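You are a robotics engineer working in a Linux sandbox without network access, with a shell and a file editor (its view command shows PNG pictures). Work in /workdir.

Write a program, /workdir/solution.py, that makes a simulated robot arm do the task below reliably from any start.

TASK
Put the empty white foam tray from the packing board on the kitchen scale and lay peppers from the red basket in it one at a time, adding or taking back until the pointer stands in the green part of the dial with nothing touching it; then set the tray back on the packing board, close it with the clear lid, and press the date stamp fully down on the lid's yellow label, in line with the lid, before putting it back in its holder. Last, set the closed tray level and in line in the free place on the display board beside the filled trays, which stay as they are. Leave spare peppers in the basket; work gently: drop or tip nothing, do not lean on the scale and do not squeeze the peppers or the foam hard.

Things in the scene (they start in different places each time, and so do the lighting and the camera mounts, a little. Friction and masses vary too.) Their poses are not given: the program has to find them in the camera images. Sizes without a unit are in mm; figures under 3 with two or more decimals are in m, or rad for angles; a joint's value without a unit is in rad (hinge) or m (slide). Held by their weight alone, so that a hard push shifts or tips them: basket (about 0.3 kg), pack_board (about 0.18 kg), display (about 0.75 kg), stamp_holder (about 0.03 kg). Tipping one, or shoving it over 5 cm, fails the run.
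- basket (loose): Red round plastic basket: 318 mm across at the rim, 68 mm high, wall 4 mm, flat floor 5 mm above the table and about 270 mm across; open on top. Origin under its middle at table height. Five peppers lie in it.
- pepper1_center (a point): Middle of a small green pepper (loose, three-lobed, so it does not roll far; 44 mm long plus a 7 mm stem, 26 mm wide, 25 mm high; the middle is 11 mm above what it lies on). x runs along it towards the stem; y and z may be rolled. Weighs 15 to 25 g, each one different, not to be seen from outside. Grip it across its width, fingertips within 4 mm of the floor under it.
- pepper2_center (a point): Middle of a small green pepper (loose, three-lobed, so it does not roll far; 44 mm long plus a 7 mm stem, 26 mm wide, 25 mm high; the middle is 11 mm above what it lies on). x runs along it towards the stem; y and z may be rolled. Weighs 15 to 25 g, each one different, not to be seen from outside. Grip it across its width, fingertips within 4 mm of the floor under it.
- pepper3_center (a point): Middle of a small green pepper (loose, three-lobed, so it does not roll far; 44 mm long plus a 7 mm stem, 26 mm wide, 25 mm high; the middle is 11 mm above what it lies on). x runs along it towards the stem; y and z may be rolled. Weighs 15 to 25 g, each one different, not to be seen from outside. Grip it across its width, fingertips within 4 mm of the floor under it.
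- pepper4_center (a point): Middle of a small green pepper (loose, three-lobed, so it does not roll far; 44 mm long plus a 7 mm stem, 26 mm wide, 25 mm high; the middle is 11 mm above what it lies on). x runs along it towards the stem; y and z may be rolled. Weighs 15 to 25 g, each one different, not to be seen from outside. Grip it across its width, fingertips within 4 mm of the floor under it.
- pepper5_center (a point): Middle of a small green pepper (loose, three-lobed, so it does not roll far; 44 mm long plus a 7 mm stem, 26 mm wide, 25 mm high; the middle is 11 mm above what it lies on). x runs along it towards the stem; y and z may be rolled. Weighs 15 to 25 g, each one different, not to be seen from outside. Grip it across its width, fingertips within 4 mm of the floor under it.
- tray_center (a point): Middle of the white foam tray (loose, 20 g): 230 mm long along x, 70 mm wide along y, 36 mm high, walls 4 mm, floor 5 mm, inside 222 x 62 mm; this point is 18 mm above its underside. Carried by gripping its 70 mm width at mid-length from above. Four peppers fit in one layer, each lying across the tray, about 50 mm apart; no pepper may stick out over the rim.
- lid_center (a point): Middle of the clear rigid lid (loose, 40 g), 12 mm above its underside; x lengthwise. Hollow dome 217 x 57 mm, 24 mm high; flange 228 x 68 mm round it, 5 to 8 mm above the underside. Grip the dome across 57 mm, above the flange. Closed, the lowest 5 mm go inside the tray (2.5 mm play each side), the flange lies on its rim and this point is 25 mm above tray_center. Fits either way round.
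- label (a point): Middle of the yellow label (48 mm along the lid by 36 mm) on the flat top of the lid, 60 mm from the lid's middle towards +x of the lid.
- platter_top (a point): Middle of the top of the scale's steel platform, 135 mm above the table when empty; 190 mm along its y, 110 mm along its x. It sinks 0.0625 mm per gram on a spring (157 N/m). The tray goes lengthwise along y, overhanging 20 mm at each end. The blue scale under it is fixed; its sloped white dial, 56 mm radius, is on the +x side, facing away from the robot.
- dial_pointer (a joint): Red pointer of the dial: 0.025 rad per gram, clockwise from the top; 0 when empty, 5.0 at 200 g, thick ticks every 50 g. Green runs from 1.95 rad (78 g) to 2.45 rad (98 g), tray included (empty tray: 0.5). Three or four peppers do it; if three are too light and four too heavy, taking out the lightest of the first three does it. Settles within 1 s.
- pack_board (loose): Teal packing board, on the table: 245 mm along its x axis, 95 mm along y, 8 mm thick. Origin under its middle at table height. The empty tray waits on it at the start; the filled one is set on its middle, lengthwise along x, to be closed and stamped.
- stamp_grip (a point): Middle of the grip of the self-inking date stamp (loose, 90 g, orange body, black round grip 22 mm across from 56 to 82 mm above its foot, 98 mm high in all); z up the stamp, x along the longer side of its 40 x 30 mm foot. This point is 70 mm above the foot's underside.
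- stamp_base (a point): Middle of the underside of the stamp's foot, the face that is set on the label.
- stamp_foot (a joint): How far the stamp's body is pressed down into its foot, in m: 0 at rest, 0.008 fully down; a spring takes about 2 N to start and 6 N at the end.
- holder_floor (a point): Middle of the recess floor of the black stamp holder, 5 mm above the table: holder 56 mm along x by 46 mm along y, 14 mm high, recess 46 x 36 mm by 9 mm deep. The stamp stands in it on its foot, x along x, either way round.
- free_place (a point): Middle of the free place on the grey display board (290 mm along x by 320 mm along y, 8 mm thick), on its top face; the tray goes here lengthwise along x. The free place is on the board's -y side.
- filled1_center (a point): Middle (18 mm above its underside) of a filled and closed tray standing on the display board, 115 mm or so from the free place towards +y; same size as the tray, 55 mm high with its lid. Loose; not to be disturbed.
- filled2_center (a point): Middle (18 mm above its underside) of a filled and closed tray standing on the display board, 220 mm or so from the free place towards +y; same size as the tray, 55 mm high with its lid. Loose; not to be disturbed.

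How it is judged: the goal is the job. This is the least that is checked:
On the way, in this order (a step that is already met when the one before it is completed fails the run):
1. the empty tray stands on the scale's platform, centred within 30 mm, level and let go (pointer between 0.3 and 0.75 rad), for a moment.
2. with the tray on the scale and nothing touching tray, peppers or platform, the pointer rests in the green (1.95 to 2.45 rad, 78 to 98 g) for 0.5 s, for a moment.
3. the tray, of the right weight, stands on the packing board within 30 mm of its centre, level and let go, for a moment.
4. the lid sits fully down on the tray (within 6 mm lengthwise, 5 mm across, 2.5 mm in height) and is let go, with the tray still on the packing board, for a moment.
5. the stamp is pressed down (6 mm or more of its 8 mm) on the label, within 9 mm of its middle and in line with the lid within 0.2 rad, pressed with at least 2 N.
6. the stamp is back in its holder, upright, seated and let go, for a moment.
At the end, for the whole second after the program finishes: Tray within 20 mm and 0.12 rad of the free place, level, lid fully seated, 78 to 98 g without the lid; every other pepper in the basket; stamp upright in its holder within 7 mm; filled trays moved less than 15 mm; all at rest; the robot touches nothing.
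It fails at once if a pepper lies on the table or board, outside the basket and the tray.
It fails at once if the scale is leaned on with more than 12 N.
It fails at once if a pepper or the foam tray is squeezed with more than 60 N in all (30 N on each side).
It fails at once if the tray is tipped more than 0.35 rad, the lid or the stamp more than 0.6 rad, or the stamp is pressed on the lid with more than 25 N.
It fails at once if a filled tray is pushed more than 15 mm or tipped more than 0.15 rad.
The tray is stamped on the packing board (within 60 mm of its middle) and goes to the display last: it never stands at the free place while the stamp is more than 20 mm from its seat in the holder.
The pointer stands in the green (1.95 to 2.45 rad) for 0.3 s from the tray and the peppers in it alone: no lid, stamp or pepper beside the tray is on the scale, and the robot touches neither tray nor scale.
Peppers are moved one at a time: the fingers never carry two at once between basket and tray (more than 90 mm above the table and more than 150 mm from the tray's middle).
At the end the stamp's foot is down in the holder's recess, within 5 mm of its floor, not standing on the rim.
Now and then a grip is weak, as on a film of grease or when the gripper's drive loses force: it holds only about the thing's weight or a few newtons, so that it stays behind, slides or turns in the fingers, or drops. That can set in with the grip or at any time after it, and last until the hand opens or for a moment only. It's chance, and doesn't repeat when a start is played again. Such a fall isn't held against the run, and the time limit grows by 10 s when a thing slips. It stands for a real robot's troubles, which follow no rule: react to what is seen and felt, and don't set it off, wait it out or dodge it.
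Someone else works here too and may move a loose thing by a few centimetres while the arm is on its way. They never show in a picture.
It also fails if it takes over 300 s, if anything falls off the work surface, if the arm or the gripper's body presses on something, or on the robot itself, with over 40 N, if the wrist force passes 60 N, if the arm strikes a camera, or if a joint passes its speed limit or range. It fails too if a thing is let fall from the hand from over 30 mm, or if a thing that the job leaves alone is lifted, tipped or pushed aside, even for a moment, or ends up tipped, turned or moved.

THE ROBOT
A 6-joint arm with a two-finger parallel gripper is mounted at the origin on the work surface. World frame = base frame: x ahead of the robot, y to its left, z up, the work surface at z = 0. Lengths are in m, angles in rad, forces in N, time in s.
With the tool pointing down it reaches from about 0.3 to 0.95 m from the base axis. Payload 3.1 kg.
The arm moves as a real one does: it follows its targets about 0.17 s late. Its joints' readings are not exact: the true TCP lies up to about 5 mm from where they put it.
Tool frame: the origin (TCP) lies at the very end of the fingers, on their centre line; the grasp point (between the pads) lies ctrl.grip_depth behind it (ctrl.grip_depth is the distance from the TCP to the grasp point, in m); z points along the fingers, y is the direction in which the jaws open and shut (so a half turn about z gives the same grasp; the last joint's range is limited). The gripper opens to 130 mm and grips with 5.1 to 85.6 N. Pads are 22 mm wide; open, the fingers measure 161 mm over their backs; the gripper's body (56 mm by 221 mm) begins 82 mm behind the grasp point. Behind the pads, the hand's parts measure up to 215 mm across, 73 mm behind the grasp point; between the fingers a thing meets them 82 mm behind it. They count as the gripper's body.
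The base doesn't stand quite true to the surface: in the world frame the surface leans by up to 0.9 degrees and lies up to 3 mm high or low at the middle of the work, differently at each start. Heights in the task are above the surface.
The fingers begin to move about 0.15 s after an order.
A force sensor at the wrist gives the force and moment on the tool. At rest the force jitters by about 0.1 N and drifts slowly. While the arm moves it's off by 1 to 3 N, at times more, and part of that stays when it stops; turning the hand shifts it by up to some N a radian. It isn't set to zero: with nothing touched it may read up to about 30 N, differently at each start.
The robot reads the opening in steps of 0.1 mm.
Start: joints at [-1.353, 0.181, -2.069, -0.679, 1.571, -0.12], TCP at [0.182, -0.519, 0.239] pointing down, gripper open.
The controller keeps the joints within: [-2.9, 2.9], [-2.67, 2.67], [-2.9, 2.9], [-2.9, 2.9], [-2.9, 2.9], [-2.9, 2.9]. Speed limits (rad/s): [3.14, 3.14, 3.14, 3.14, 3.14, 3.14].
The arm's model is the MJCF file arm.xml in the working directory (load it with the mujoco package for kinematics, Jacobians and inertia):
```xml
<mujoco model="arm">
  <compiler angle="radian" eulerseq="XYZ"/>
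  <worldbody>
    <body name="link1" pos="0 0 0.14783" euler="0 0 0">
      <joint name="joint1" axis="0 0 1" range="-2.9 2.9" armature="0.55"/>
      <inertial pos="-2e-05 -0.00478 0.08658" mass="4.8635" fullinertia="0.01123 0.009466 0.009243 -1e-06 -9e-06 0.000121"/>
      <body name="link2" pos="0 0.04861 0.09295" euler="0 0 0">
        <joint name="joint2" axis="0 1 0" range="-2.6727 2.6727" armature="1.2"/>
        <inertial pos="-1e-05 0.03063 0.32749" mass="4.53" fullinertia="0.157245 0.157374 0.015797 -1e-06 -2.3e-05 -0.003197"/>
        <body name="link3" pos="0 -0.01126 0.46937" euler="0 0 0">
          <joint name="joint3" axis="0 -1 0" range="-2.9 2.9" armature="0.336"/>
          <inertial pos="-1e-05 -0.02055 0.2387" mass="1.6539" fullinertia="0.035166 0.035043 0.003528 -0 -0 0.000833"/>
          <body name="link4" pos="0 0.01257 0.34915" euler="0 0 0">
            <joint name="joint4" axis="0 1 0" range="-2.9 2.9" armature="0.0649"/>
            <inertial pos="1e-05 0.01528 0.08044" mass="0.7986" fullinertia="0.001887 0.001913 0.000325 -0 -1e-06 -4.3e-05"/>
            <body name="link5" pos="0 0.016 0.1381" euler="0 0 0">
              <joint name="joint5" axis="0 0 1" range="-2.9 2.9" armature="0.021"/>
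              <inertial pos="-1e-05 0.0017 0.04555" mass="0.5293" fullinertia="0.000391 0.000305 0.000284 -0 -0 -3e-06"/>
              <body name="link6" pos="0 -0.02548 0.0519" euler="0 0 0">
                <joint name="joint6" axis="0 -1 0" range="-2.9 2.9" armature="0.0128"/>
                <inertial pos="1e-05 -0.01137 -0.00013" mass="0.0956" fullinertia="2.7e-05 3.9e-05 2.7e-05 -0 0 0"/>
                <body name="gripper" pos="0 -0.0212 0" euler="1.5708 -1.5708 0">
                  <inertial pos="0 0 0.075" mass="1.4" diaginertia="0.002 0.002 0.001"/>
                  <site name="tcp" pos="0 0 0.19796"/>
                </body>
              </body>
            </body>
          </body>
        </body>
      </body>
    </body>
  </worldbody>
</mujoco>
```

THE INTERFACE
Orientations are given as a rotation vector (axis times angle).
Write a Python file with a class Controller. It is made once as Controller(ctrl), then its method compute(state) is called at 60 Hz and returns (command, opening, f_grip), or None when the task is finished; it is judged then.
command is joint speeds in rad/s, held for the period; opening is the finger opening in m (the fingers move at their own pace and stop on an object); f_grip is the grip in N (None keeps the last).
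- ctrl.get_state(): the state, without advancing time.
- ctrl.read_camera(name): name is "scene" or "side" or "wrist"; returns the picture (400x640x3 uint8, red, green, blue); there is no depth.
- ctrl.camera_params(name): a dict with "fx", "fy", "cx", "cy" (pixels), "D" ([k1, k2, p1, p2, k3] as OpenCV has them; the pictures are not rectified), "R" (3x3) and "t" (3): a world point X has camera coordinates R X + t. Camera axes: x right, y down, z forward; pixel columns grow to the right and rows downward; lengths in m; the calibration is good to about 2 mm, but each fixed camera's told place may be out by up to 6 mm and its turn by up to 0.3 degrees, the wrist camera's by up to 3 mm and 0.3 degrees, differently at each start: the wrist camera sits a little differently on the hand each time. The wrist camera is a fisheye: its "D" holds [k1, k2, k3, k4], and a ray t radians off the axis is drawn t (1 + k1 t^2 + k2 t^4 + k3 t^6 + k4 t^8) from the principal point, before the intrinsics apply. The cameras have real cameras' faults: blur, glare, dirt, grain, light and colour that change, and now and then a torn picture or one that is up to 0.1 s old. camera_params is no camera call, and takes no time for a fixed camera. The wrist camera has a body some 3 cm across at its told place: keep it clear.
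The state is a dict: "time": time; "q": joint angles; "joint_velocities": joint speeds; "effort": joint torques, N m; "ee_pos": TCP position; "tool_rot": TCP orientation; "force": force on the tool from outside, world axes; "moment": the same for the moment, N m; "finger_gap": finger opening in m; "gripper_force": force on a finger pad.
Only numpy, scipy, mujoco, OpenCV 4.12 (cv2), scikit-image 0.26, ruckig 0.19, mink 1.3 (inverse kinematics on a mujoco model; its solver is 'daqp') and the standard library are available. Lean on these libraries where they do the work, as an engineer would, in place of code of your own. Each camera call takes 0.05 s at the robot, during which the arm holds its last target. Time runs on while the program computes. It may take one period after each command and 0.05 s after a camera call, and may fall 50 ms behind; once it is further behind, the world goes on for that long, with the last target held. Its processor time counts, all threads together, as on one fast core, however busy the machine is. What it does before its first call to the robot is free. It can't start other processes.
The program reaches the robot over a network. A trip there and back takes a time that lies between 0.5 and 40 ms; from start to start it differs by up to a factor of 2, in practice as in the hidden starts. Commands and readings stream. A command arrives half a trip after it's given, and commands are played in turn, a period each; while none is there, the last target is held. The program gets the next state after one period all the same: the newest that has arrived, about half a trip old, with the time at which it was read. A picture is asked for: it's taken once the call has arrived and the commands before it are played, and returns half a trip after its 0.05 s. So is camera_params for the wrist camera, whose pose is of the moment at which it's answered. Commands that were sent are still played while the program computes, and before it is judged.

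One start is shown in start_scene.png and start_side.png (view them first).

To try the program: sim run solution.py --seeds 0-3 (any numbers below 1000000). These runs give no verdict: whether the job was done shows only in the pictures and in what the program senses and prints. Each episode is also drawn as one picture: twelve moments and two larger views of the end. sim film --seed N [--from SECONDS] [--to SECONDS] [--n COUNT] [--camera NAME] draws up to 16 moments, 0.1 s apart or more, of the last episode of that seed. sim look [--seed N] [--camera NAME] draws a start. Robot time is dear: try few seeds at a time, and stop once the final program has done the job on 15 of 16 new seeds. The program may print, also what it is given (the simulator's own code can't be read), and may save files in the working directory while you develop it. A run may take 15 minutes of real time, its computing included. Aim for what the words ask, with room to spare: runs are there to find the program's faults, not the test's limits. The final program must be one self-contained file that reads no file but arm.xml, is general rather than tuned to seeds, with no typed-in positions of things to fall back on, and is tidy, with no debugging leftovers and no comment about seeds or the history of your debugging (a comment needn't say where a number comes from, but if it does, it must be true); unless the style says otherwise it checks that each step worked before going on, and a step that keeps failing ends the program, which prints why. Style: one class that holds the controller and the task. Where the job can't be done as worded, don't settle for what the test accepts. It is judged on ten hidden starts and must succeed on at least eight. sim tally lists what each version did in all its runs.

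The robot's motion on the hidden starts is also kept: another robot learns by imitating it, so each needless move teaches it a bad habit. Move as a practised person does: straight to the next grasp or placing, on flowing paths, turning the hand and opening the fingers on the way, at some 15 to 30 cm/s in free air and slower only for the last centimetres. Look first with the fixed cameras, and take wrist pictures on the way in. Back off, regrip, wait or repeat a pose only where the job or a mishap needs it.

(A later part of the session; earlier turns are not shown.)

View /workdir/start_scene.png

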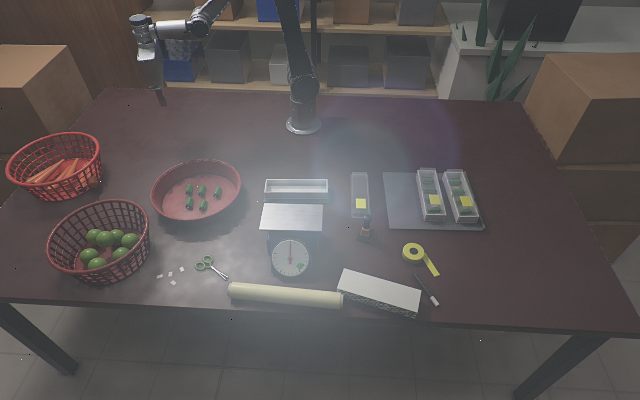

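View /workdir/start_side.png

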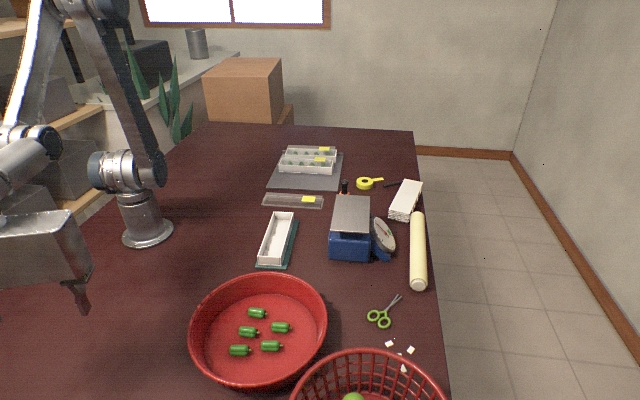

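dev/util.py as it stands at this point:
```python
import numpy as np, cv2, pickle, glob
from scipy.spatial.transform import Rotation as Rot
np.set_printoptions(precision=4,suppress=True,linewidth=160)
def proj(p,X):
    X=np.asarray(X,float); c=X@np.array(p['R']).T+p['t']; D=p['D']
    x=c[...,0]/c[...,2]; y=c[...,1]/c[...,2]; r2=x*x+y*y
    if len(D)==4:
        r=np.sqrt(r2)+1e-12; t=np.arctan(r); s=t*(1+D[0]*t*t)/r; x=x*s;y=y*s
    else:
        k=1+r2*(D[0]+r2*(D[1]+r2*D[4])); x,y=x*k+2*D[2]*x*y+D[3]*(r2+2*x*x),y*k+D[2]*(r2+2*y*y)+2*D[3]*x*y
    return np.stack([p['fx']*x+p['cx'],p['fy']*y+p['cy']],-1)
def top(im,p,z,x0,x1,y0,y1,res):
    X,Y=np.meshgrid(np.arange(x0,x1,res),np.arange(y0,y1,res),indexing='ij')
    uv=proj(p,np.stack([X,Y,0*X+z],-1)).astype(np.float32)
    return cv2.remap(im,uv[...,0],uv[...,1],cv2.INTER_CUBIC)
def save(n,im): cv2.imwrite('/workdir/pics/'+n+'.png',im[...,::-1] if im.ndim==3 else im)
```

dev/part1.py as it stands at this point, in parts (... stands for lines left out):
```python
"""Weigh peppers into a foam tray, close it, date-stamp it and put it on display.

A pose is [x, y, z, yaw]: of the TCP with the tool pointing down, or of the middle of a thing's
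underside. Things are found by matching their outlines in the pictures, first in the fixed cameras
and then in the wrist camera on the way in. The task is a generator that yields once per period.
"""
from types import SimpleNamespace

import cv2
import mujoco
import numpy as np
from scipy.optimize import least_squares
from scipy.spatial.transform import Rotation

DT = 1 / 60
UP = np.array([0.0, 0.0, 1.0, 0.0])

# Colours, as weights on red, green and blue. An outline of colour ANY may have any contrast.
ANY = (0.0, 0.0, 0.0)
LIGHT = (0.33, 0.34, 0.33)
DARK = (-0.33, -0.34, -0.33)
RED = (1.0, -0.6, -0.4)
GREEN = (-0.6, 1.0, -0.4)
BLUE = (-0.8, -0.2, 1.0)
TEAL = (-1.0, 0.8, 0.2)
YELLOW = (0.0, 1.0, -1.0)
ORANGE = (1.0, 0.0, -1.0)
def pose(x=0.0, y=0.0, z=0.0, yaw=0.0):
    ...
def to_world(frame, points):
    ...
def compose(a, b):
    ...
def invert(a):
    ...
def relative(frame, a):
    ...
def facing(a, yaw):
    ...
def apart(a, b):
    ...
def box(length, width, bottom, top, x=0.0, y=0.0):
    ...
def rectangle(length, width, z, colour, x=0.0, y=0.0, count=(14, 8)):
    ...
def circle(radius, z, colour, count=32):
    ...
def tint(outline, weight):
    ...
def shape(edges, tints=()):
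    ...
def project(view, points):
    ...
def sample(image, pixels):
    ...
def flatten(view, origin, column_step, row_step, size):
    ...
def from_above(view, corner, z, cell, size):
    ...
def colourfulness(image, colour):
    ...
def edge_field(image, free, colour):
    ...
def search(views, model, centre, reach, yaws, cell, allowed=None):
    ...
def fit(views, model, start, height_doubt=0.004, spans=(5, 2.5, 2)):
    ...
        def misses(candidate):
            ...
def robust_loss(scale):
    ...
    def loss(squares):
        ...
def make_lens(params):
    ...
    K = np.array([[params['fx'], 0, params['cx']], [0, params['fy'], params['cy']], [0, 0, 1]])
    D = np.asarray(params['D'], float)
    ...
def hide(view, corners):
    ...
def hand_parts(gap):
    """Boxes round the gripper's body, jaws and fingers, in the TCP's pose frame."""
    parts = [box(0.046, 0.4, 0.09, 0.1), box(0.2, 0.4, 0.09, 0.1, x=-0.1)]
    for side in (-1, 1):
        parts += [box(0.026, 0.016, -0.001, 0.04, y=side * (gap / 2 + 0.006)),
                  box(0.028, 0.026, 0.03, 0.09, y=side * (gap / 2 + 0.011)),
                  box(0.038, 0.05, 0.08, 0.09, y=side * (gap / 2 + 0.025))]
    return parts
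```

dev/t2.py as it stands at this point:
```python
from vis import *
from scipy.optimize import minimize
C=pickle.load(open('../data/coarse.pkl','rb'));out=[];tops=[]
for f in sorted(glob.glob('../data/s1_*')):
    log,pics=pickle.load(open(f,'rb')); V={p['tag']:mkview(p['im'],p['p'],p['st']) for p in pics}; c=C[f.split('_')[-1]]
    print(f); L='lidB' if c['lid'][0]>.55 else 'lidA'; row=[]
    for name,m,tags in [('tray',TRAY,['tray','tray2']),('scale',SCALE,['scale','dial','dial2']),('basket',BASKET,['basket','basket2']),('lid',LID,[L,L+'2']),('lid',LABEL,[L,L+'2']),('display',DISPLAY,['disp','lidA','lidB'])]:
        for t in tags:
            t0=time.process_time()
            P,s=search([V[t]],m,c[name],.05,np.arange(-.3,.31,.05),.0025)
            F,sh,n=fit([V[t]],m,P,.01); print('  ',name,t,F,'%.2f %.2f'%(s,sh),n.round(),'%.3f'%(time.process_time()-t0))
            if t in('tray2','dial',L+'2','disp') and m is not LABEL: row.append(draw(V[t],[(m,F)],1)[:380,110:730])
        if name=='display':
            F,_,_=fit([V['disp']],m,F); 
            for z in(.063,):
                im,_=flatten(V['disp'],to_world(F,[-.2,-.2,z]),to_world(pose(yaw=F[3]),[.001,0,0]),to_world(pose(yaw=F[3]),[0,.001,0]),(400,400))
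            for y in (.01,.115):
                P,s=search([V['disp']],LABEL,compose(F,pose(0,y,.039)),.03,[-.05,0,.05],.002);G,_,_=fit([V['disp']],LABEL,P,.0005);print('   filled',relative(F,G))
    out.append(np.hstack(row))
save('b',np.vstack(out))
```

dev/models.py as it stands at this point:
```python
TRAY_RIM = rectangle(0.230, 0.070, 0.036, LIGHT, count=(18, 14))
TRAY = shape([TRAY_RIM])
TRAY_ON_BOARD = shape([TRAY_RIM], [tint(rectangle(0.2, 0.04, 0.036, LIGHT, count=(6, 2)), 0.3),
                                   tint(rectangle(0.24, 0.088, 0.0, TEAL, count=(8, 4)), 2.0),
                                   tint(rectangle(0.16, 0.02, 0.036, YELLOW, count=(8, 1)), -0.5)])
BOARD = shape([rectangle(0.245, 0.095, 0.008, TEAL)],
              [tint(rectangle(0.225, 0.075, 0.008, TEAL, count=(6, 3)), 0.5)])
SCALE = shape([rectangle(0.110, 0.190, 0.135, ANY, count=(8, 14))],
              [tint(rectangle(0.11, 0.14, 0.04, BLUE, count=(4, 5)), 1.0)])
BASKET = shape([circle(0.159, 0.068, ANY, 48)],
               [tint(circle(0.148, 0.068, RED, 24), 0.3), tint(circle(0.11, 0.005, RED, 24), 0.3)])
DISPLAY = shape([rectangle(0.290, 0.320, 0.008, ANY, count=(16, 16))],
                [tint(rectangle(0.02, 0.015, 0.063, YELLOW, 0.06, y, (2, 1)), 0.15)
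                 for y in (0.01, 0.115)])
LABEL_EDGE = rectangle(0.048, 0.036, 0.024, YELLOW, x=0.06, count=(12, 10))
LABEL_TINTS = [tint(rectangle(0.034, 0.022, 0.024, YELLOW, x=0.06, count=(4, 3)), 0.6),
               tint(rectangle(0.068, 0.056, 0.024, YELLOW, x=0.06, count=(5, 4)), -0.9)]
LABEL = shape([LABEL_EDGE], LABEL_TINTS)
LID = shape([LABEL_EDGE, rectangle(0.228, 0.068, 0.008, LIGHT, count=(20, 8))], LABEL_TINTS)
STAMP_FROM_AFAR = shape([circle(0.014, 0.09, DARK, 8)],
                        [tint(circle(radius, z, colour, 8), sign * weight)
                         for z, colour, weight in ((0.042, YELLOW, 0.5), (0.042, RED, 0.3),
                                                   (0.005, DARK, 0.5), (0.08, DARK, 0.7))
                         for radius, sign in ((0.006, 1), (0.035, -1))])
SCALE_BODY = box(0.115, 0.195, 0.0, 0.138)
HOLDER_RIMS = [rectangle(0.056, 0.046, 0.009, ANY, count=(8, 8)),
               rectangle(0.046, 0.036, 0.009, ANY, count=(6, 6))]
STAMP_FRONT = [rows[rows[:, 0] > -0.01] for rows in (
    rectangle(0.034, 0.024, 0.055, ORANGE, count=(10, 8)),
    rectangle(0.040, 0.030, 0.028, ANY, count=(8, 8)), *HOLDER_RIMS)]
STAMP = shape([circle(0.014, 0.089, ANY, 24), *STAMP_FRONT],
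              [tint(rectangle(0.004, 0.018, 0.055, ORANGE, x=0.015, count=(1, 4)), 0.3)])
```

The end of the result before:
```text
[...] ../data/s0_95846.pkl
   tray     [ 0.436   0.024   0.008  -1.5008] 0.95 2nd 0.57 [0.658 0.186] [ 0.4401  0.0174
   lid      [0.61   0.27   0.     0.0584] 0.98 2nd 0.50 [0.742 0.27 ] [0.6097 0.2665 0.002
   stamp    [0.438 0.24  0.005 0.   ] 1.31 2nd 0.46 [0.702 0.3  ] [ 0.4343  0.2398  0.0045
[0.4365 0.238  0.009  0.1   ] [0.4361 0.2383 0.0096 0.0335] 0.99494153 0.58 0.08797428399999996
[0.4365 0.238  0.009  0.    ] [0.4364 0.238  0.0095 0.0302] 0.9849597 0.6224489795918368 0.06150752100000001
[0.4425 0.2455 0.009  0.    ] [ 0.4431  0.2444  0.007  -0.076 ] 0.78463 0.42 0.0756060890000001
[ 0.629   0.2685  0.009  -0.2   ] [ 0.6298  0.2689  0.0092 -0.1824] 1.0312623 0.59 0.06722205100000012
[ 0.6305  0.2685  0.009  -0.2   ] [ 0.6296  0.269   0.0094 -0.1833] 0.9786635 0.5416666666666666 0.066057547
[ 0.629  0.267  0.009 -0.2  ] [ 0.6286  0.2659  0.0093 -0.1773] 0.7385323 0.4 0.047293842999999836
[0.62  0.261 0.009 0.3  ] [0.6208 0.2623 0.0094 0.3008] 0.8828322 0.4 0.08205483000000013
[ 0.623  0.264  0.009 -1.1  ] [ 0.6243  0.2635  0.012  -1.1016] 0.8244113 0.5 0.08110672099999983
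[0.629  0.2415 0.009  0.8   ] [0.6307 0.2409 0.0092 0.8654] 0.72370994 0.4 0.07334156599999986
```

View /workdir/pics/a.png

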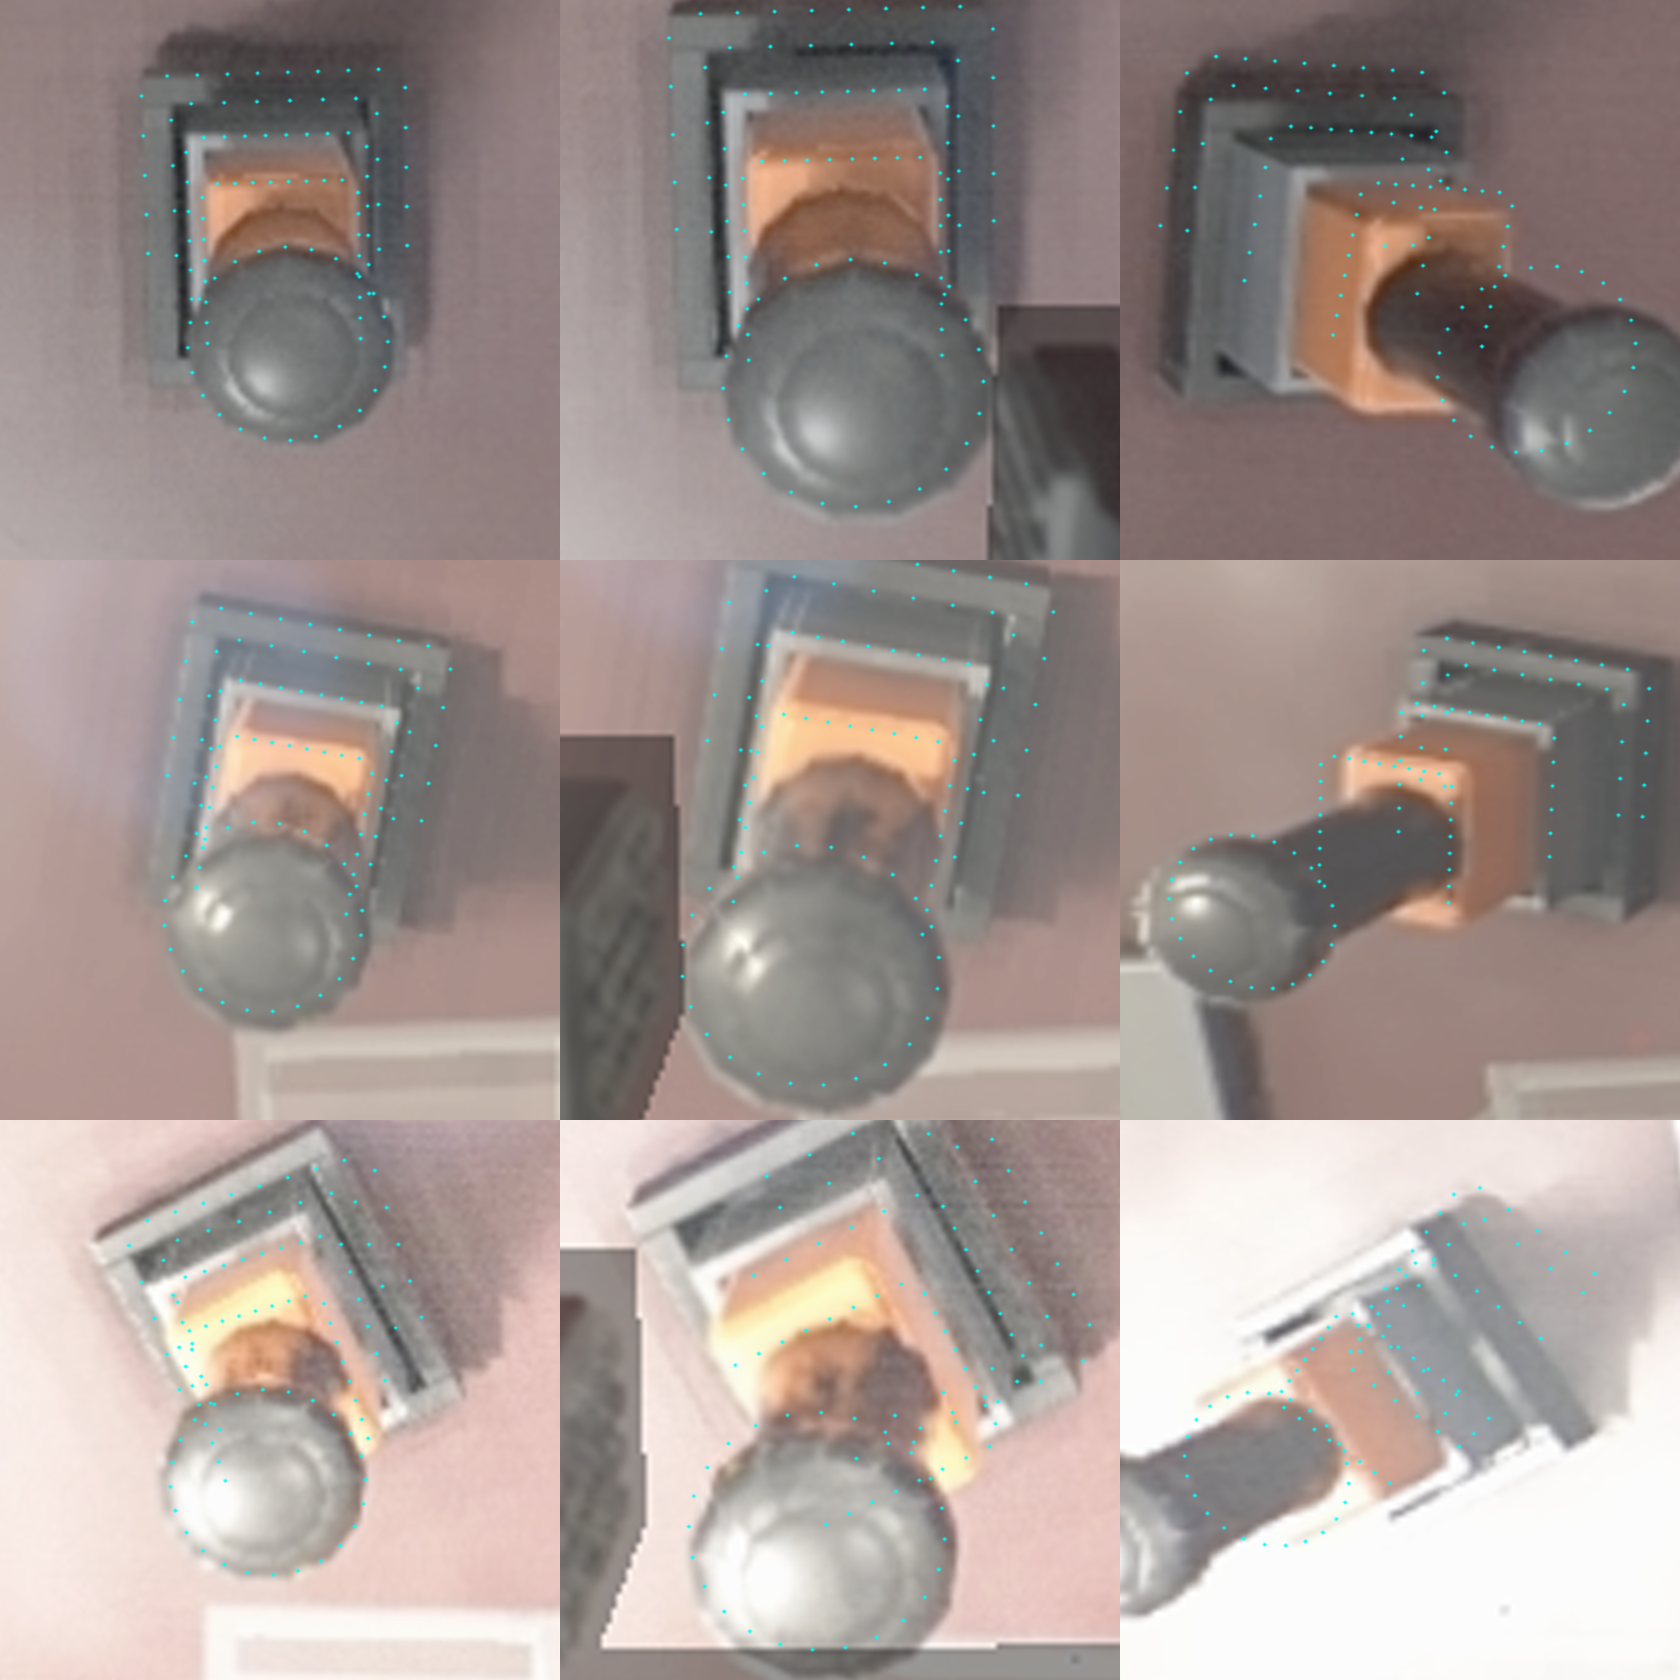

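```bash
cd /workdir/dev; cat > models.py <<'E'
TRAY_HEIGHT, TRAY_FLOOR, LID_HEIGHT, LID_SEAT = 0.036, 0.005, 0.024, 0.031
BOARD_TOP, BASKET_FLOOR, HOLDER_FLOOR, PLATTER_TOP = 0.008, 0.005, 0.005, 0.135
LABEL_ON_LID = pose(0.06, 0.0, LID_HEIGHT)
FREE_PLACE = pose(0.0, -0.105, BOARD_TOP)
FILLED_PLACES = (0.010, 0.115)
PEPPER_PLACES = (0.073, -0.073, 0.0245, -0.0245)     # along the tray, in the order that balances it
DIAL_CENTRE, DIAL_SLOPE = (0.105, 0.0, 0.0655), 0.83
RAD_PER_GRAM, SINK_PER_GRAM = 0.025, 0.0000625
GREEN_GRAMS, GREEN_SPREAD, READING_DOUBT = 88.0, 10.0, 0.7

TRAY_RIM = np.vstack([rectangle(0.230, 0.070, TRAY_HEIGHT, LIGHT, count=(16, 14))] + [
    [[x, side * 0.035, TRAY_HEIGHT, 0, side, 0, *LIGHT]]
    for side in (-1, 1) for x in (-0.111, -0.108, -0.105, 0.105, 0.108, 0.111)])
TRAY_WHITE = tint(rectangle(0.2, 0.04, TRAY_HEIGHT, LIGHT, count=(6, 2)), 0.3)
TRAY = shape([TRAY_RIM])
TRAY_FROM_AFAR = shape([TRAY_RIM], [TRAY_WHITE])
TRAY_ON_BOARD = shape([TRAY_RIM[::2]],
                      [TRAY_WHITE, tint(rectangle(0.24, 0.088, 0.0, TEAL, count=(8, 4)), 2.0)])
BOARD = shape([rectangle(0.245, 0.095, BOARD_TOP, TEAL)],
              [tint(rectangle(0.225, 0.075, BOARD_TOP, TEAL, count=(6, 3)), 0.5)])
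SCALE = shape([rectangle(0.110, 0.190, PLATTER_TOP, ANY, count=(8, 14))],
              [tint(rectangle(0.11, 0.14, 0.04, BLUE, count=(4, 5)), 1.0)])
DIAL = shape([circle(0.056, 0.0, LIGHT, 48)])
BASKET = shape([circle(0.159, 0.068, ANY, 64)],
               [tint(circle(0.148, 0.068, RED, 24), 0.3), tint(circle(0.11, 0.005, RED, 24), 0.3)])
DISPLAY = shape([rectangle(0.290, 0.320, BOARD_TOP, ANY, count=(16, 16))],
                [tint(rectangle(0.02, 0.015, 0.063, YELLOW, 0.06, y, (2, 1)), 0.15)
                 for y in FILLED_PLACES])
LABEL_EDGE = rectangle(0.048, 0.036, LID_HEIGHT, YELLOW, x=0.06, count=(12, 10))
LABEL_TINTS = [tint(rectangle(0.034, 0.022, LID_HEIGHT, YELLOW, x=0.06, count=(4, 3)), 0.6),
               tint(rectangle(0.068, 0.056, LID_HEIGHT, YELLOW, x=0.06, count=(5, 4)), -0.6)]
FLANGE_EDGE = rectangle(0.228, 0.068, 0.008, LIGHT, count=(20, 8))
LABEL = shape([LABEL_EDGE], LABEL_TINTS)
LID = shape([LABEL_EDGE, FLANGE_EDGE], LABEL_TINTS)
STAMP_FROM_AFAR = shape([circle(0.014, 0.09, DARK, 8)],
                        [tint(circle(radius, z, colour, 8), sign * weight)
                         for z, colour, weight in ((0.042, YELLOW, 0.5), (0.042, RED, 0.3),
                                                   (0.005, DARK, 0.5), (0.08, DARK, 0.7))
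                         for radius, sign in ((0.006, 1), (0.035, -1))])
HOLDER_RIMS = [rectangle(0.056, 0.046, 0.009, ANY, count=(10, 8)),
               rectangle(0.046, 0.036, 0.009, ANY, count=(8, 6))]
HOLDER = shape(HOLDER_RIMS)
KNOB_EDGE = circle(0.0147, 0.091, ANY, 32)
KNOB = shape([KNOB_EDGE], [tint(rectangle(0.008, 0.012, 0.055, ORANGE, 0.013, count=(2, 3)), 0.3),
                           tint(circle(0.009, 0.091, ORANGE, 8), -0.3)])
STAMP = shape([KNOB_EDGE] + [rows[rows[:, 0] > -0.012] for rows in (
    rectangle(0.035, 0.024, 0.056, ANY, count=(10, 8)),
    rectangle(0.040, 0.030, 0.031, ANY, count=(8, 8)), *HOLDER_RIMS)])
PEPPER = shape([rectangle(0.044, 0.026, 0.012, GREEN, count=(12, 5))],
               [tint(rectangle(0.032, 0.016, 0.012, GREEN, count=(5, 2)), 0.5)])

SCALE_BODY = box(0.115, 0.195, 0.0, PLATTER_TOP + 0.003)
TRAY_BODY = box(0.234, 0.076, 0.0, TRAY_HEIGHT)
LID_BODY = box(0.228, 0.068, 0.0, LID_HEIGHT)
FILLED_BODIES = [box(0.24, 0.08, BOARD_TOP, 0.065, y=y) for y in FILLED_PLACES]
STAMP_BODY = box(0.048, 0.04, 0.0, 0.1)
PEPPER_BODY = box(0.066, 0.034, 0.0, 0.025)
LID_BLIND_SPOTS = [box(0.052, 0.04, LID_HEIGHT, LID_HEIGHT, x=0.06),
                   box(0.012, 0.07, 0.0, LID_HEIGHT, x=0.111),
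                   *(box(0.23, 0.011, 0.0, LID_HEIGHT, y=y) for y in (-0.031, 0.031))]

# How each thing is held: its width, the opening on the way in, the grip force, the height of the
# fingertips above its underside, its bulk, and the parts of it that the camera cannot see through.
Grip = namedtuple('Grip', 'name width opening force height body blind_spots')
TRAY_GRIP = Grip('tray', 0.070, 0.092, 16.0, 0.012, TRAY_BODY, [TRAY_BODY])
PEPPER_GRIP = Grip('pepper', 0.026, 0.040, 10.0, 0.002, PEPPER_BODY, [PEPPER_BODY])
LID_GRIP = Grip('lid', 0.057, 0.080, 20.0, 0.012, LID_BODY, LID_BLIND_SPOTS)
STAMP_GRIP = Grip('stamp', 0.024, 0.055, 35.0, 0.058, STAMP_BODY, [STAMP_BODY])

CRUISE, APPROACH, CREEP = 0.28, 0.16, 0.010          # m/s
TURN_RADIUS = 0.2                                    # a turn is paced like an arc of this radius
ARM_DELAY, ARM_LAG = 0.11, 0.07
CLEARANCE = 0.022
TRIES = 4

E
cat > part2.py <<'E'


def locate(views, model, guess, reach=0.05, turn=0.3, height_doubt=0.006):
    """Search and fit near a guess. Returns the pose and whether it can be relied on."""
    rough, _ = search(views, model, guess, reach, np.arange(-turn, turn + 0.01, 0.05), 0.0025)
    found, share, support = fit(views, model, rough, height_doubt)
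    return found, share > 0.45 and support.min() >= 5


def locate_stamp(view, guess, reach=0.06):
    """The knob gives the stamp's place, and the straight edges round it give its direction."""
    knob, score = search([view], KNOB, guess, reach, [0.0], 0.0015)
    knob, share, _ = fit([view], KNOB, knob, 0.001, (3, 2))
    cell, side = 0.001, 90
    bare = SimpleNamespace(**{**vars(view), 'free': view.free.copy()})
    hide(bare, to_world(knob, np.vstack([circle(0.017, 0.091, ANY), circle(0.012, 0.056, ANY)])[:, :3]))
    image, free = from_above(bare, knob[:2] - cell * side / 2, knob[2] + 0.015, cell, (side, side))
    a, b = edge_field(cv2.GaussianBlur(image, (0, 0), 1.0), free, ANY)
    near = np.hypot(*(np.indices((side, side)) - side / 2)) * cell < 0.036
    direction = np.angle(((a + 1j * b)[near] ** 2).sum()) / 4
    yaws = np.array([facing(pose(yaw=direction + k * np.pi / 2), guess[3])[3] for k in (0, 1)])
    rough, _ = max((search([view], STAMP, np.r_[knob[:3] + UP[:3] * dz, 0.0], 0.004,
                           np.add.outer(yaws, [-0.06, 0, 0.06]).ravel(), 0.0012)
                    for dz in (-0.003, 0.0, 0.003)), key=lambda match: match[1])
    whole, _, _ = fit([view], STAMP, rough, 0.002, (2.5, 2))
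    return np.r_[knob[:3], whole[3]], score > 0.5 and share > 0.45


def locate_lid(view, guess, reach=0.06):
    """The label and the flange give the lid's place; the flange's crisp edge gives its height."""
    found, sure = locate([view], LID, guess, reach)
    found[2] = fit([view], shape([FLANGE_EDGE]), found, 0.004, (2,))[0][2]
    return fit([view], LID, found, 0.0001, (2,))[0], sure


def greenness(image):
    red, green, blue = cv2.split(cv2.GaussianBlur(image, (0, 0), 0.8))
    return (green - np.maximum(red, blue)) / (green + 20)


def find_peppers(view, centre, reach):
    """Peppers lying on the level of centre, each with how much its neighbours crowd a grip on it."""
    cell = 0.0015
    side, corner = int(2 * reach / cell), centre[:2] - reach
    image, free = from_above(view, corner, centre[2] + 0.013, cell, (side, side))
    green = ((greenness(image) > 0.035) & free).astype(np.uint8)
    green = cv2.morphologyEx(green, cv2.MORPH_CLOSE, np.ones((3, 3)))
    green = binary_fill_holes(green).astype(np.uint8)
    green = cv2.morphologyEx(green, cv2.MORPH_OPEN, cv2.getStructuringElement(cv2.MORPH_ELLIPSE, (7, 7)))
    count, labels = cv2.connectedComponents(green)
    spots, owner = np.argwhere(labels)[:, ::-1] * cell + corner, labels[labels > 0]
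    peppers = []
    for label in range(1, count):
        own = spots[owner == label]
        area = len(own) * cell ** 2
        if area < 350e-6:
            continue
        axis = np.linalg.eigh(np.cov(own.T))[1][:, 1]
        others = spots[owner != label] - own.mean(axis=0)
        beside = (np.abs(others @ axis) < 0.013) & (np.abs(others @ [-axis[1], axis[0]]) < 0.033)
        peppers.append(SimpleNamespace(
            pose=pose(*own.mean(axis=0), centre[2], np.arctan2(axis[1], axis[0])), area=area,
            crowding=min(beside.sum() / 40, 1) + 2 * (area > 1750e-6)))
    return peppers


def outline_pepper(view, pepper, yaw):
    """A pepper's pose, centred on its whole length with the stem, and the score of the match."""
    found, score = search([view], PEPPER, pepper.pose, 0.02, np.arange(-1.5, 1.6, 0.1), 0.0015)
    found = facing(fit([view], PEPPER, found, 0.0001, (4, 3))[0], yaw)
    tips = [np.array([[[end * x, y, 0.012] for x in np.arange(0.025, 0.0295, 0.001)]
                      for y in np.arange(-0.005, 0.0055, 0.001)]) for end in (1, -1)]
    front, back = (greenness(sample(view.image, project(view, to_world(found, tip)))).mean(axis=1)
                   for tip in tips)
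    stem = np.clip((np.ptp(front) - np.ptp(back)) / 0.06, -1, 1)
    return compose(found, pose(0.003 * stem)), score


def read_dial(view, scale):
    """The grams shown, from the pointer's angle to the middle of the green; None if unreadable."""
    axes = Rotation.from_euler('ZY', [scale[3], DIAL_SLOPE]).as_matrix()
    face = SimpleNamespace(**{**vars(view), 'R': view.R @ axes,
                              't': view.R @ to_world(scale, DIAL_CENTRE) + view.t})
    centre, _ = search([face], DIAL, pose(), 0.02, [0.0], 0.002)
    centre, share, _ = fit([face], DIAL, centre, 0.003, (3, 2))
    cell, side = 0.0005, 221
    x, y = (np.indices((side, side))[::-1] - side // 2) * cell
    radius, angle = np.hypot(x, y), np.arctan2(y, -x)

    def level(height):
        origin = centre[:3] + [x[0, 0], y[0, 0], height]
        return flatten(face, origin, [cell, 0, 0], [0, cell, 0], (side, side))[0]

    def above_usual(value, where):
        value = (value - np.median(value[radius < 0.05])) * where
        return np.clip(value - 0.35 * np.percentile(value[where], 99), 0, None)

    needle = level(0.005)
    red = above_usual(needle[..., 0] - needle[..., 1:].max(axis=2), radius < 0.048)
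    if share < 0.4 or red.max() < 8:
        return None
    heading = np.angle((red * np.exp(1j * angle))[radius > 0.016].sum())
    for width in (0.008, 0.005):
        weight = red * (np.abs(radius * np.sin(angle - heading)) < width)
        if not weight.any():
            return None
        axis = np.linalg.eigh(np.cov(x.ravel(), y.ravel(), aweights=weight.ravel()))[1][:, 1]
        heading = facing(pose(yaw=np.arctan2(axis[1], -axis[0])), heading)[3]
    middle = GREEN_GRAMS * RAD_PER_GRAM
    paint = np.ptp(level(0.0), axis=2)
    green = above_usual(paint, (np.abs(radius - 0.037) < 0.006) & (np.abs(angle - middle) < 0.45))
    skew = np.average(angle, weights=green) - middle if green.any() else 0.0
    return SimpleNamespace(grams=((heading + 0.5) % (2 * np.pi) - 0.5) / RAD_PER_GRAM,
                           skew=skew / RAD_PER_GRAM)


def stroke(distance, speed, end_speed=0.0):
    """The share of a jerk-limited straight move that is done after each period."""
    if distance < 1e-4:
        return np.ones(1)
    wish = ruckig.InputParameter(1)
    wish.current_position, wish.target_position = [0.0], [distance]
    wish.target_velocity = [end_speed if distance > 0.002 else 0.0]
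    wish.max_velocity, wish.max_acceleration, wish.max_jerk = [speed], [0.8], [5.0]
    path = ruckig.Trajectory(1)
    ruckig.Ruckig(1).calculate(wish, path)
    times = np.linspace(0, path.duration, int(np.ceil(path.duration / DT)) + 1)[1:]
    return np.array([path.at_time(t)[0][0] for t in times]) / distance


def sideways_length(change):
    return max(np.hypot(change[0], change[1]), TURN_RADIUS * abs(change[3]))


def overlay(start, strokes):
    """The path made by strokes that overlap; each is (first period, shares, change of pose)."""
    periods = np.arange(max(first + len(shares) for first, shares, _ in strokes))
    return start + sum(np.outer(np.interp(periods - first, np.arange(len(shares)), shares, 0), change)
                       for first, shares, change in strokes)


def skirt(corners, z):
    """Points round a box at the height z."""
    (length, width), (x, y) = np.ptp(corners[:, :2], axis=0), corners[:, :2].mean(axis=0)
    count = int(length / 0.025) + 1, int(width / 0.025) + 1
    return np.vstack([rectangle(length, width, z, ANY, x, y, count)[:, :3],
                      np.c_[corners[::2, :2], np.full(4, z)]])


class Controller:
    def __init__(self, ctrl):
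        cv2.setNumThreads(1)
        self.ctrl = ctrl
        self.model = mujoco.MjModel.from_xml_path('arm.xml')
        self.data = mujoco.MjData(self.model)
        self.state = ctrl.get_state()
        self.lenses = {name: make_lens(ctrl.camera_params(name)) for name in ('scene', 'side', 'wrist')}
        wrist, (axes, origin) = self.lenses['wrist'], self.hand_frame(self.state)
        wrist.R, wrist.t = wrist.R @ axes, wrist.R @ origin + wrist.t     # from now on, on the hand

        self.aim = self.tcp(0.0)
        self.velocity = pose()
        self.q_aim, self.q_sent, self.q_due = (np.array(self.state['q']) for _ in range(3))
        self.q_trim = np.zeros(6)
        self.history = deque([(self.state['time'], self.q_aim)], maxlen=30)
        self.forces = deque(maxlen=24)
        self.opening, self.grip_force = self.state['finger_gap'], TRAY_GRIP.force
        self.in_contact = False
        self.held = None
        self.lost = None

        self.scale = self.basket = self.board = self.display = None
        self.tray = self.lid = self.stamp = self.holder = None
        self.floor_felt = self.camera_centred = False
        self.spare = []
        self.packed = []
        self.taken_back = []
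        self.grams = None
        self.dial_skews = []
        self.task = self.run()

    def compute(self, state):
        self.state = state
        self.forces.append(state['force'][2])
        before = self.aim.copy()
        try:
            next(self.task)
        except StopIteration:
            return None
        self.velocity = (self.aim - before) / DT
        return self.joint_speeds(), self.opening, self.grip_force

    # ---------------------------------------------------------------- the job

    def run(self):
        for name, step in (('finding the things', self.survey),
                           ('putting the tray on the scale', self.tray_to_scale),
                           ('weighing out the peppers', self.fill_tray),
                           ('putting the tray on the packing board', self.tray_to_board),
                           ('closing the tray', self.close_tray),
                           ('stamping the label', self.press_stamp),
                           ('putting the stamp back', self.return_stamp),
                           ('putting the tray on display', self.tray_to_display)):
            for _ in range(TRIES):
                try:
                    yield from step()
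                    break
                except RuntimeError as mishap:
                    reason = mishap
                print(f"{self.state['time']:.1f} s, {name}: {reason}")
                yield from self.brake()
            else:
                print(f'Stopped: {name} failed {TRIES} times; the last time {reason}.')
                return
        print(f'Done: {self.grams:.1f} g with {len(self.packed)} peppers, closed, stamped and on display.')

    def survey(self):
        """Find everything roughly with the fixed cameras."""
        yield
        views = self.fixed_views(3)
        half_turn = np.arange(-np.pi / 2, np.pi / 2, 0.08)

        def find(name, model, z, yaws, least, cell=0.006, allowed=None, across=(-0.65, 0.65)):
            centre, reach = pose(0.55, np.mean(across), z), (0.27, np.ptp(across) / 2)
            rough, score = search(views, model, centre, reach, yaws, cell, allowed)
            if score < least:
                raise RuntimeError(f'the {name} is not to be seen')
            return rough if model is STAMP_FROM_AFAR else fit(views, model, rough)[0]

        def away_from(thing, distance):
            return lambda x, y: np.hypot(x - thing[0], y - thing[1]) > distance

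        self.scale = find('scale', SCALE, 0.0, half_turn, 0.7)
        for view in views:
            hide(view, to_world(self.scale, SCALE_BODY))
        self.basket = find('basket', BASKET, 0.0, [0.0], 0.9)
        self.display = find('display board', DISPLAY, 0.0, half_turn / 2, 0.55)
        self.tray = facing(find('tray', TRAY_ON_BOARD, BOARD_TOP, half_turn, 0.65,
                                allowed=away_from(self.display, 0.2)), self.aim[3])
        self.board = self.tray - UP * BOARD_TOP
        between = sorted((self.scale[1] + 0.11, self.display[1] - 0.17))
        self.lid = find('lid', LID, 0.0, np.arange(-np.pi, np.pi, 0.08), 0.4, 0.005, across=between)
        self.stamp = find('stamp', STAMP_FROM_AFAR, HOLDER_FLOOR, [0.0], 0.4, 0.004,
                          away_from(compose(self.lid, LABEL_ON_LID), 0.06), between)
        self.spare = max((self.peppers_in_basket(view) for view in views[::-1]), key=len)

    def tray_to_scale(self):
        if not self.held:
            rough = self.tray
            yield from self.look_at_tray()
            if not self.camera_centred and not self.lost:
                self.level_table(rough[2] - BOARD_TOP, self.tray[2] - BOARD_TOP)
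            yield from self.grasp(self.tray, TRAY_GRIP)
            if not self.camera_centred:
                self.centre_camera()
        top = pose(z=PLATTER_TOP - 20 * SINK_PER_GRAM, yaw=np.pi / 2)
        place = facing(compose(self.scale, top), self.aim[3])
        yield from self.travel(self.hand_for(place) - UP * 0.001, drop=0.03)
        self.tray = yield from self.release()
        self.tray[2] = place[2]

    def fill_tray(self):
        """Add or take back one pepper at a time until the pointer stands in the green."""
        if self.lost:
            yield from self.recover_pepper()
        for _ in range(12):
            if not self.held and len(self.packed) >= 3:
                yield from self.weigh()
                excess = self.grams - GREEN_GRAMS
                astride = [p for p in self.packed if abs(p.place[1]) > 0.014]
                if astride:
                    yield from self.pick_from_tray(astride[0])
                elif abs(excess) < GREEN_SPREAD - READING_DOUBT / (1 + len(self.taken_back)):
                    return
                elif excess > 0:
                    yield from self.pick_from_tray(min(self.packed, key=lambda p: abs(excess - p.grams)))
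                    yield from self.lay_in_basket()
                    continue
            if not self.held:
                yield from self.pick_from_basket()
            yield from self.lay_in_tray()
        raise RuntimeError('no choice of peppers brought the pointer into the green')

    def tray_to_board(self):
        if not self.held:
            view = yield from self.look_at_tray()
            hide(view, to_world(self.scale, SCALE_BODY))
            hide(view, to_world(self.tray, TRAY_BODY))
            board, sure = locate([view], BOARD, self.board, height_doubt=0.001)
            if sure:
                self.board = board
            yield from self.grasp(self.tray, TRAY_GRIP)
        place = facing(self.board + UP * BOARD_TOP, self.aim[3])
        yield from self.set_down(place)
        self.tray = yield from self.release()
        view = yield from self.look_at_tray()
        if apart(self.tray, place) > 0.02:
            raise RuntimeError('the tray stands off the middle of the board')

    def close_tray(self):
        if not self.held:
            if self.lost:
                self.lid = yield from self.find_again(LID, 2 * np.pi, [self.tray[2] + TRAY_HEIGHT])
            self.lid, _ = yield from self.look_at('lid', locate_lid, self.lid, pose(0.01, 0, 0.11), LID_GRIP)
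            yield from self.grasp(self.lid, LID_GRIP)
        self.tray = facing(self.tray, (self.tray[3] + self.aim[3]) / 2)
        view = yield from self.look_at_tray(pose(0.0, 0.0, 0.19))
        label, sure = locate([view.bare], LABEL, compose(view.tcp, self.held.offset), 0.02, 0.1)
        if sure:
            self.held.offset[:2] = relative(view.tcp, label)[:2]
        yield from self.set_down(self.tray + UP * LID_SEAT, slow=0.011, force=3.5)
        self.lid = yield from self.release()
        view = yield from self.look_at_tray()
        self.lid, sure = locate([view], LABEL, self.tray + UP * LID_SEAT, height_doubt=0.0005)
        misfit = relative(self.tray, compose(self.lid, LABEL_ON_LID)) - LABEL_ON_LID
        if not sure or np.abs(misfit[:2]).max() > 0.0033 or abs(misfit[3]) > 0.04:
            self.lid[2] += TRAY_HEIGHT - LID_SEAT - 0.002
            raise RuntimeError('the lid is not down in the tray')

    def press_stamp(self):
        if not self.held:
            yield from self.pick_stamp()

        def locate_label(view, guess):
            return locate([view], LABEL, guess, height_doubt=0.0005)

        lid, _ = yield from self.look_at('label', locate_label, self.lid, pose(0.02, 0.0, 0.125))
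        self.tray, self.lid = compose(lid, relative(self.lid, self.tray)), lid
        label = compose(lid, LABEL_ON_LID)
        yield from self.set_down(label, force=9.0, beyond=0.022)
        if compose(self.tcp(), self.held.offset)[2] > label[2] - 0.004:
            raise RuntimeError('the stamp stopped before it was fully down')
        yield from self.pause(0.2)

    def return_stamp(self):
        if not self.held:
            yield from self.pick_stamp()
        yield from self.travel(compose(self.hand_for(self.holder), pose(-0.035, 0.0, 0.045)))
        view = yield from self.glance()
        holder, sure = locate([view], HOLDER, self.holder, height_doubt=0.0005)
        if sure and apart(holder, self.holder) > 0.006:
            self.holder = holder
        yield from self.set_down(self.holder, slow=0.013)
        if compose(self.tcp(), self.held.offset)[2] > self.holder[2] + 0.005:
            if sure:
                self.holder = holder
            raise RuntimeError("the stamp came down on the holder's rim")
        self.stamp = yield from self.release()

    def tray_to_display(self):
        if not self.held:
            yield from self.look_at_tray()
            yield from self.grasp(self.tray, TRAY_GRIP)
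        place = facing(compose(self.display, FREE_PLACE), self.display[3])
        yield from self.travel(compose(self.hand_for(place), pose(0.0, -0.04, 0.1)))
        self.update_display((yield from self.glance()))
        place = facing(compose(self.display, FREE_PLACE), self.aim[3])
        yield from self.set_down(place, slow=0.007)
        self.tray = yield from self.release()
        yield from self.look_at_tray()
        if apart(self.tray, place) > 0.012 or abs(self.tray[3] - place[3]) > 0.07:
            raise RuntimeError('the tray stands out of line')

    # ---------------------------------------------------------------- peppers and the scale

    def peppers_in_basket(self, view):
        peppers = find_peppers(view, self.basket + UP * BASKET_FLOOR, 0.16)
        return [p for p in peppers if apart(p.pose, self.basket) < 0.14]

    def choose_pepper(self, near):
        def cost(pepper):
            tried = any(apart(pepper.pose, place) < 0.02 for place in self.taken_back)
            return apart(pepper.pose, near) + 0.1 * pepper.crowding + tried
        return min(self.spare, key=cost)

    def pick_from_basket(self):
        def locate_pepper(view, guess):
            basket, sure = locate([view], BASKET, self.basket, turn=0.0, height_doubt=0.001)
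            if sure:
                self.basket[:2] = basket[:2]
            seen = self.peppers_in_basket(view)
            if not seen:
                return np.r_[self.basket[:2], guess[2:]], False
            out_of_sight = [p for p in self.spare if not self.in_sight(view, p.pose)
                            and all(apart(p.pose, other.pose) > 0.025 for other in seen)]
            self.spare = seen
            pepper = self.choose_pepper(guess)
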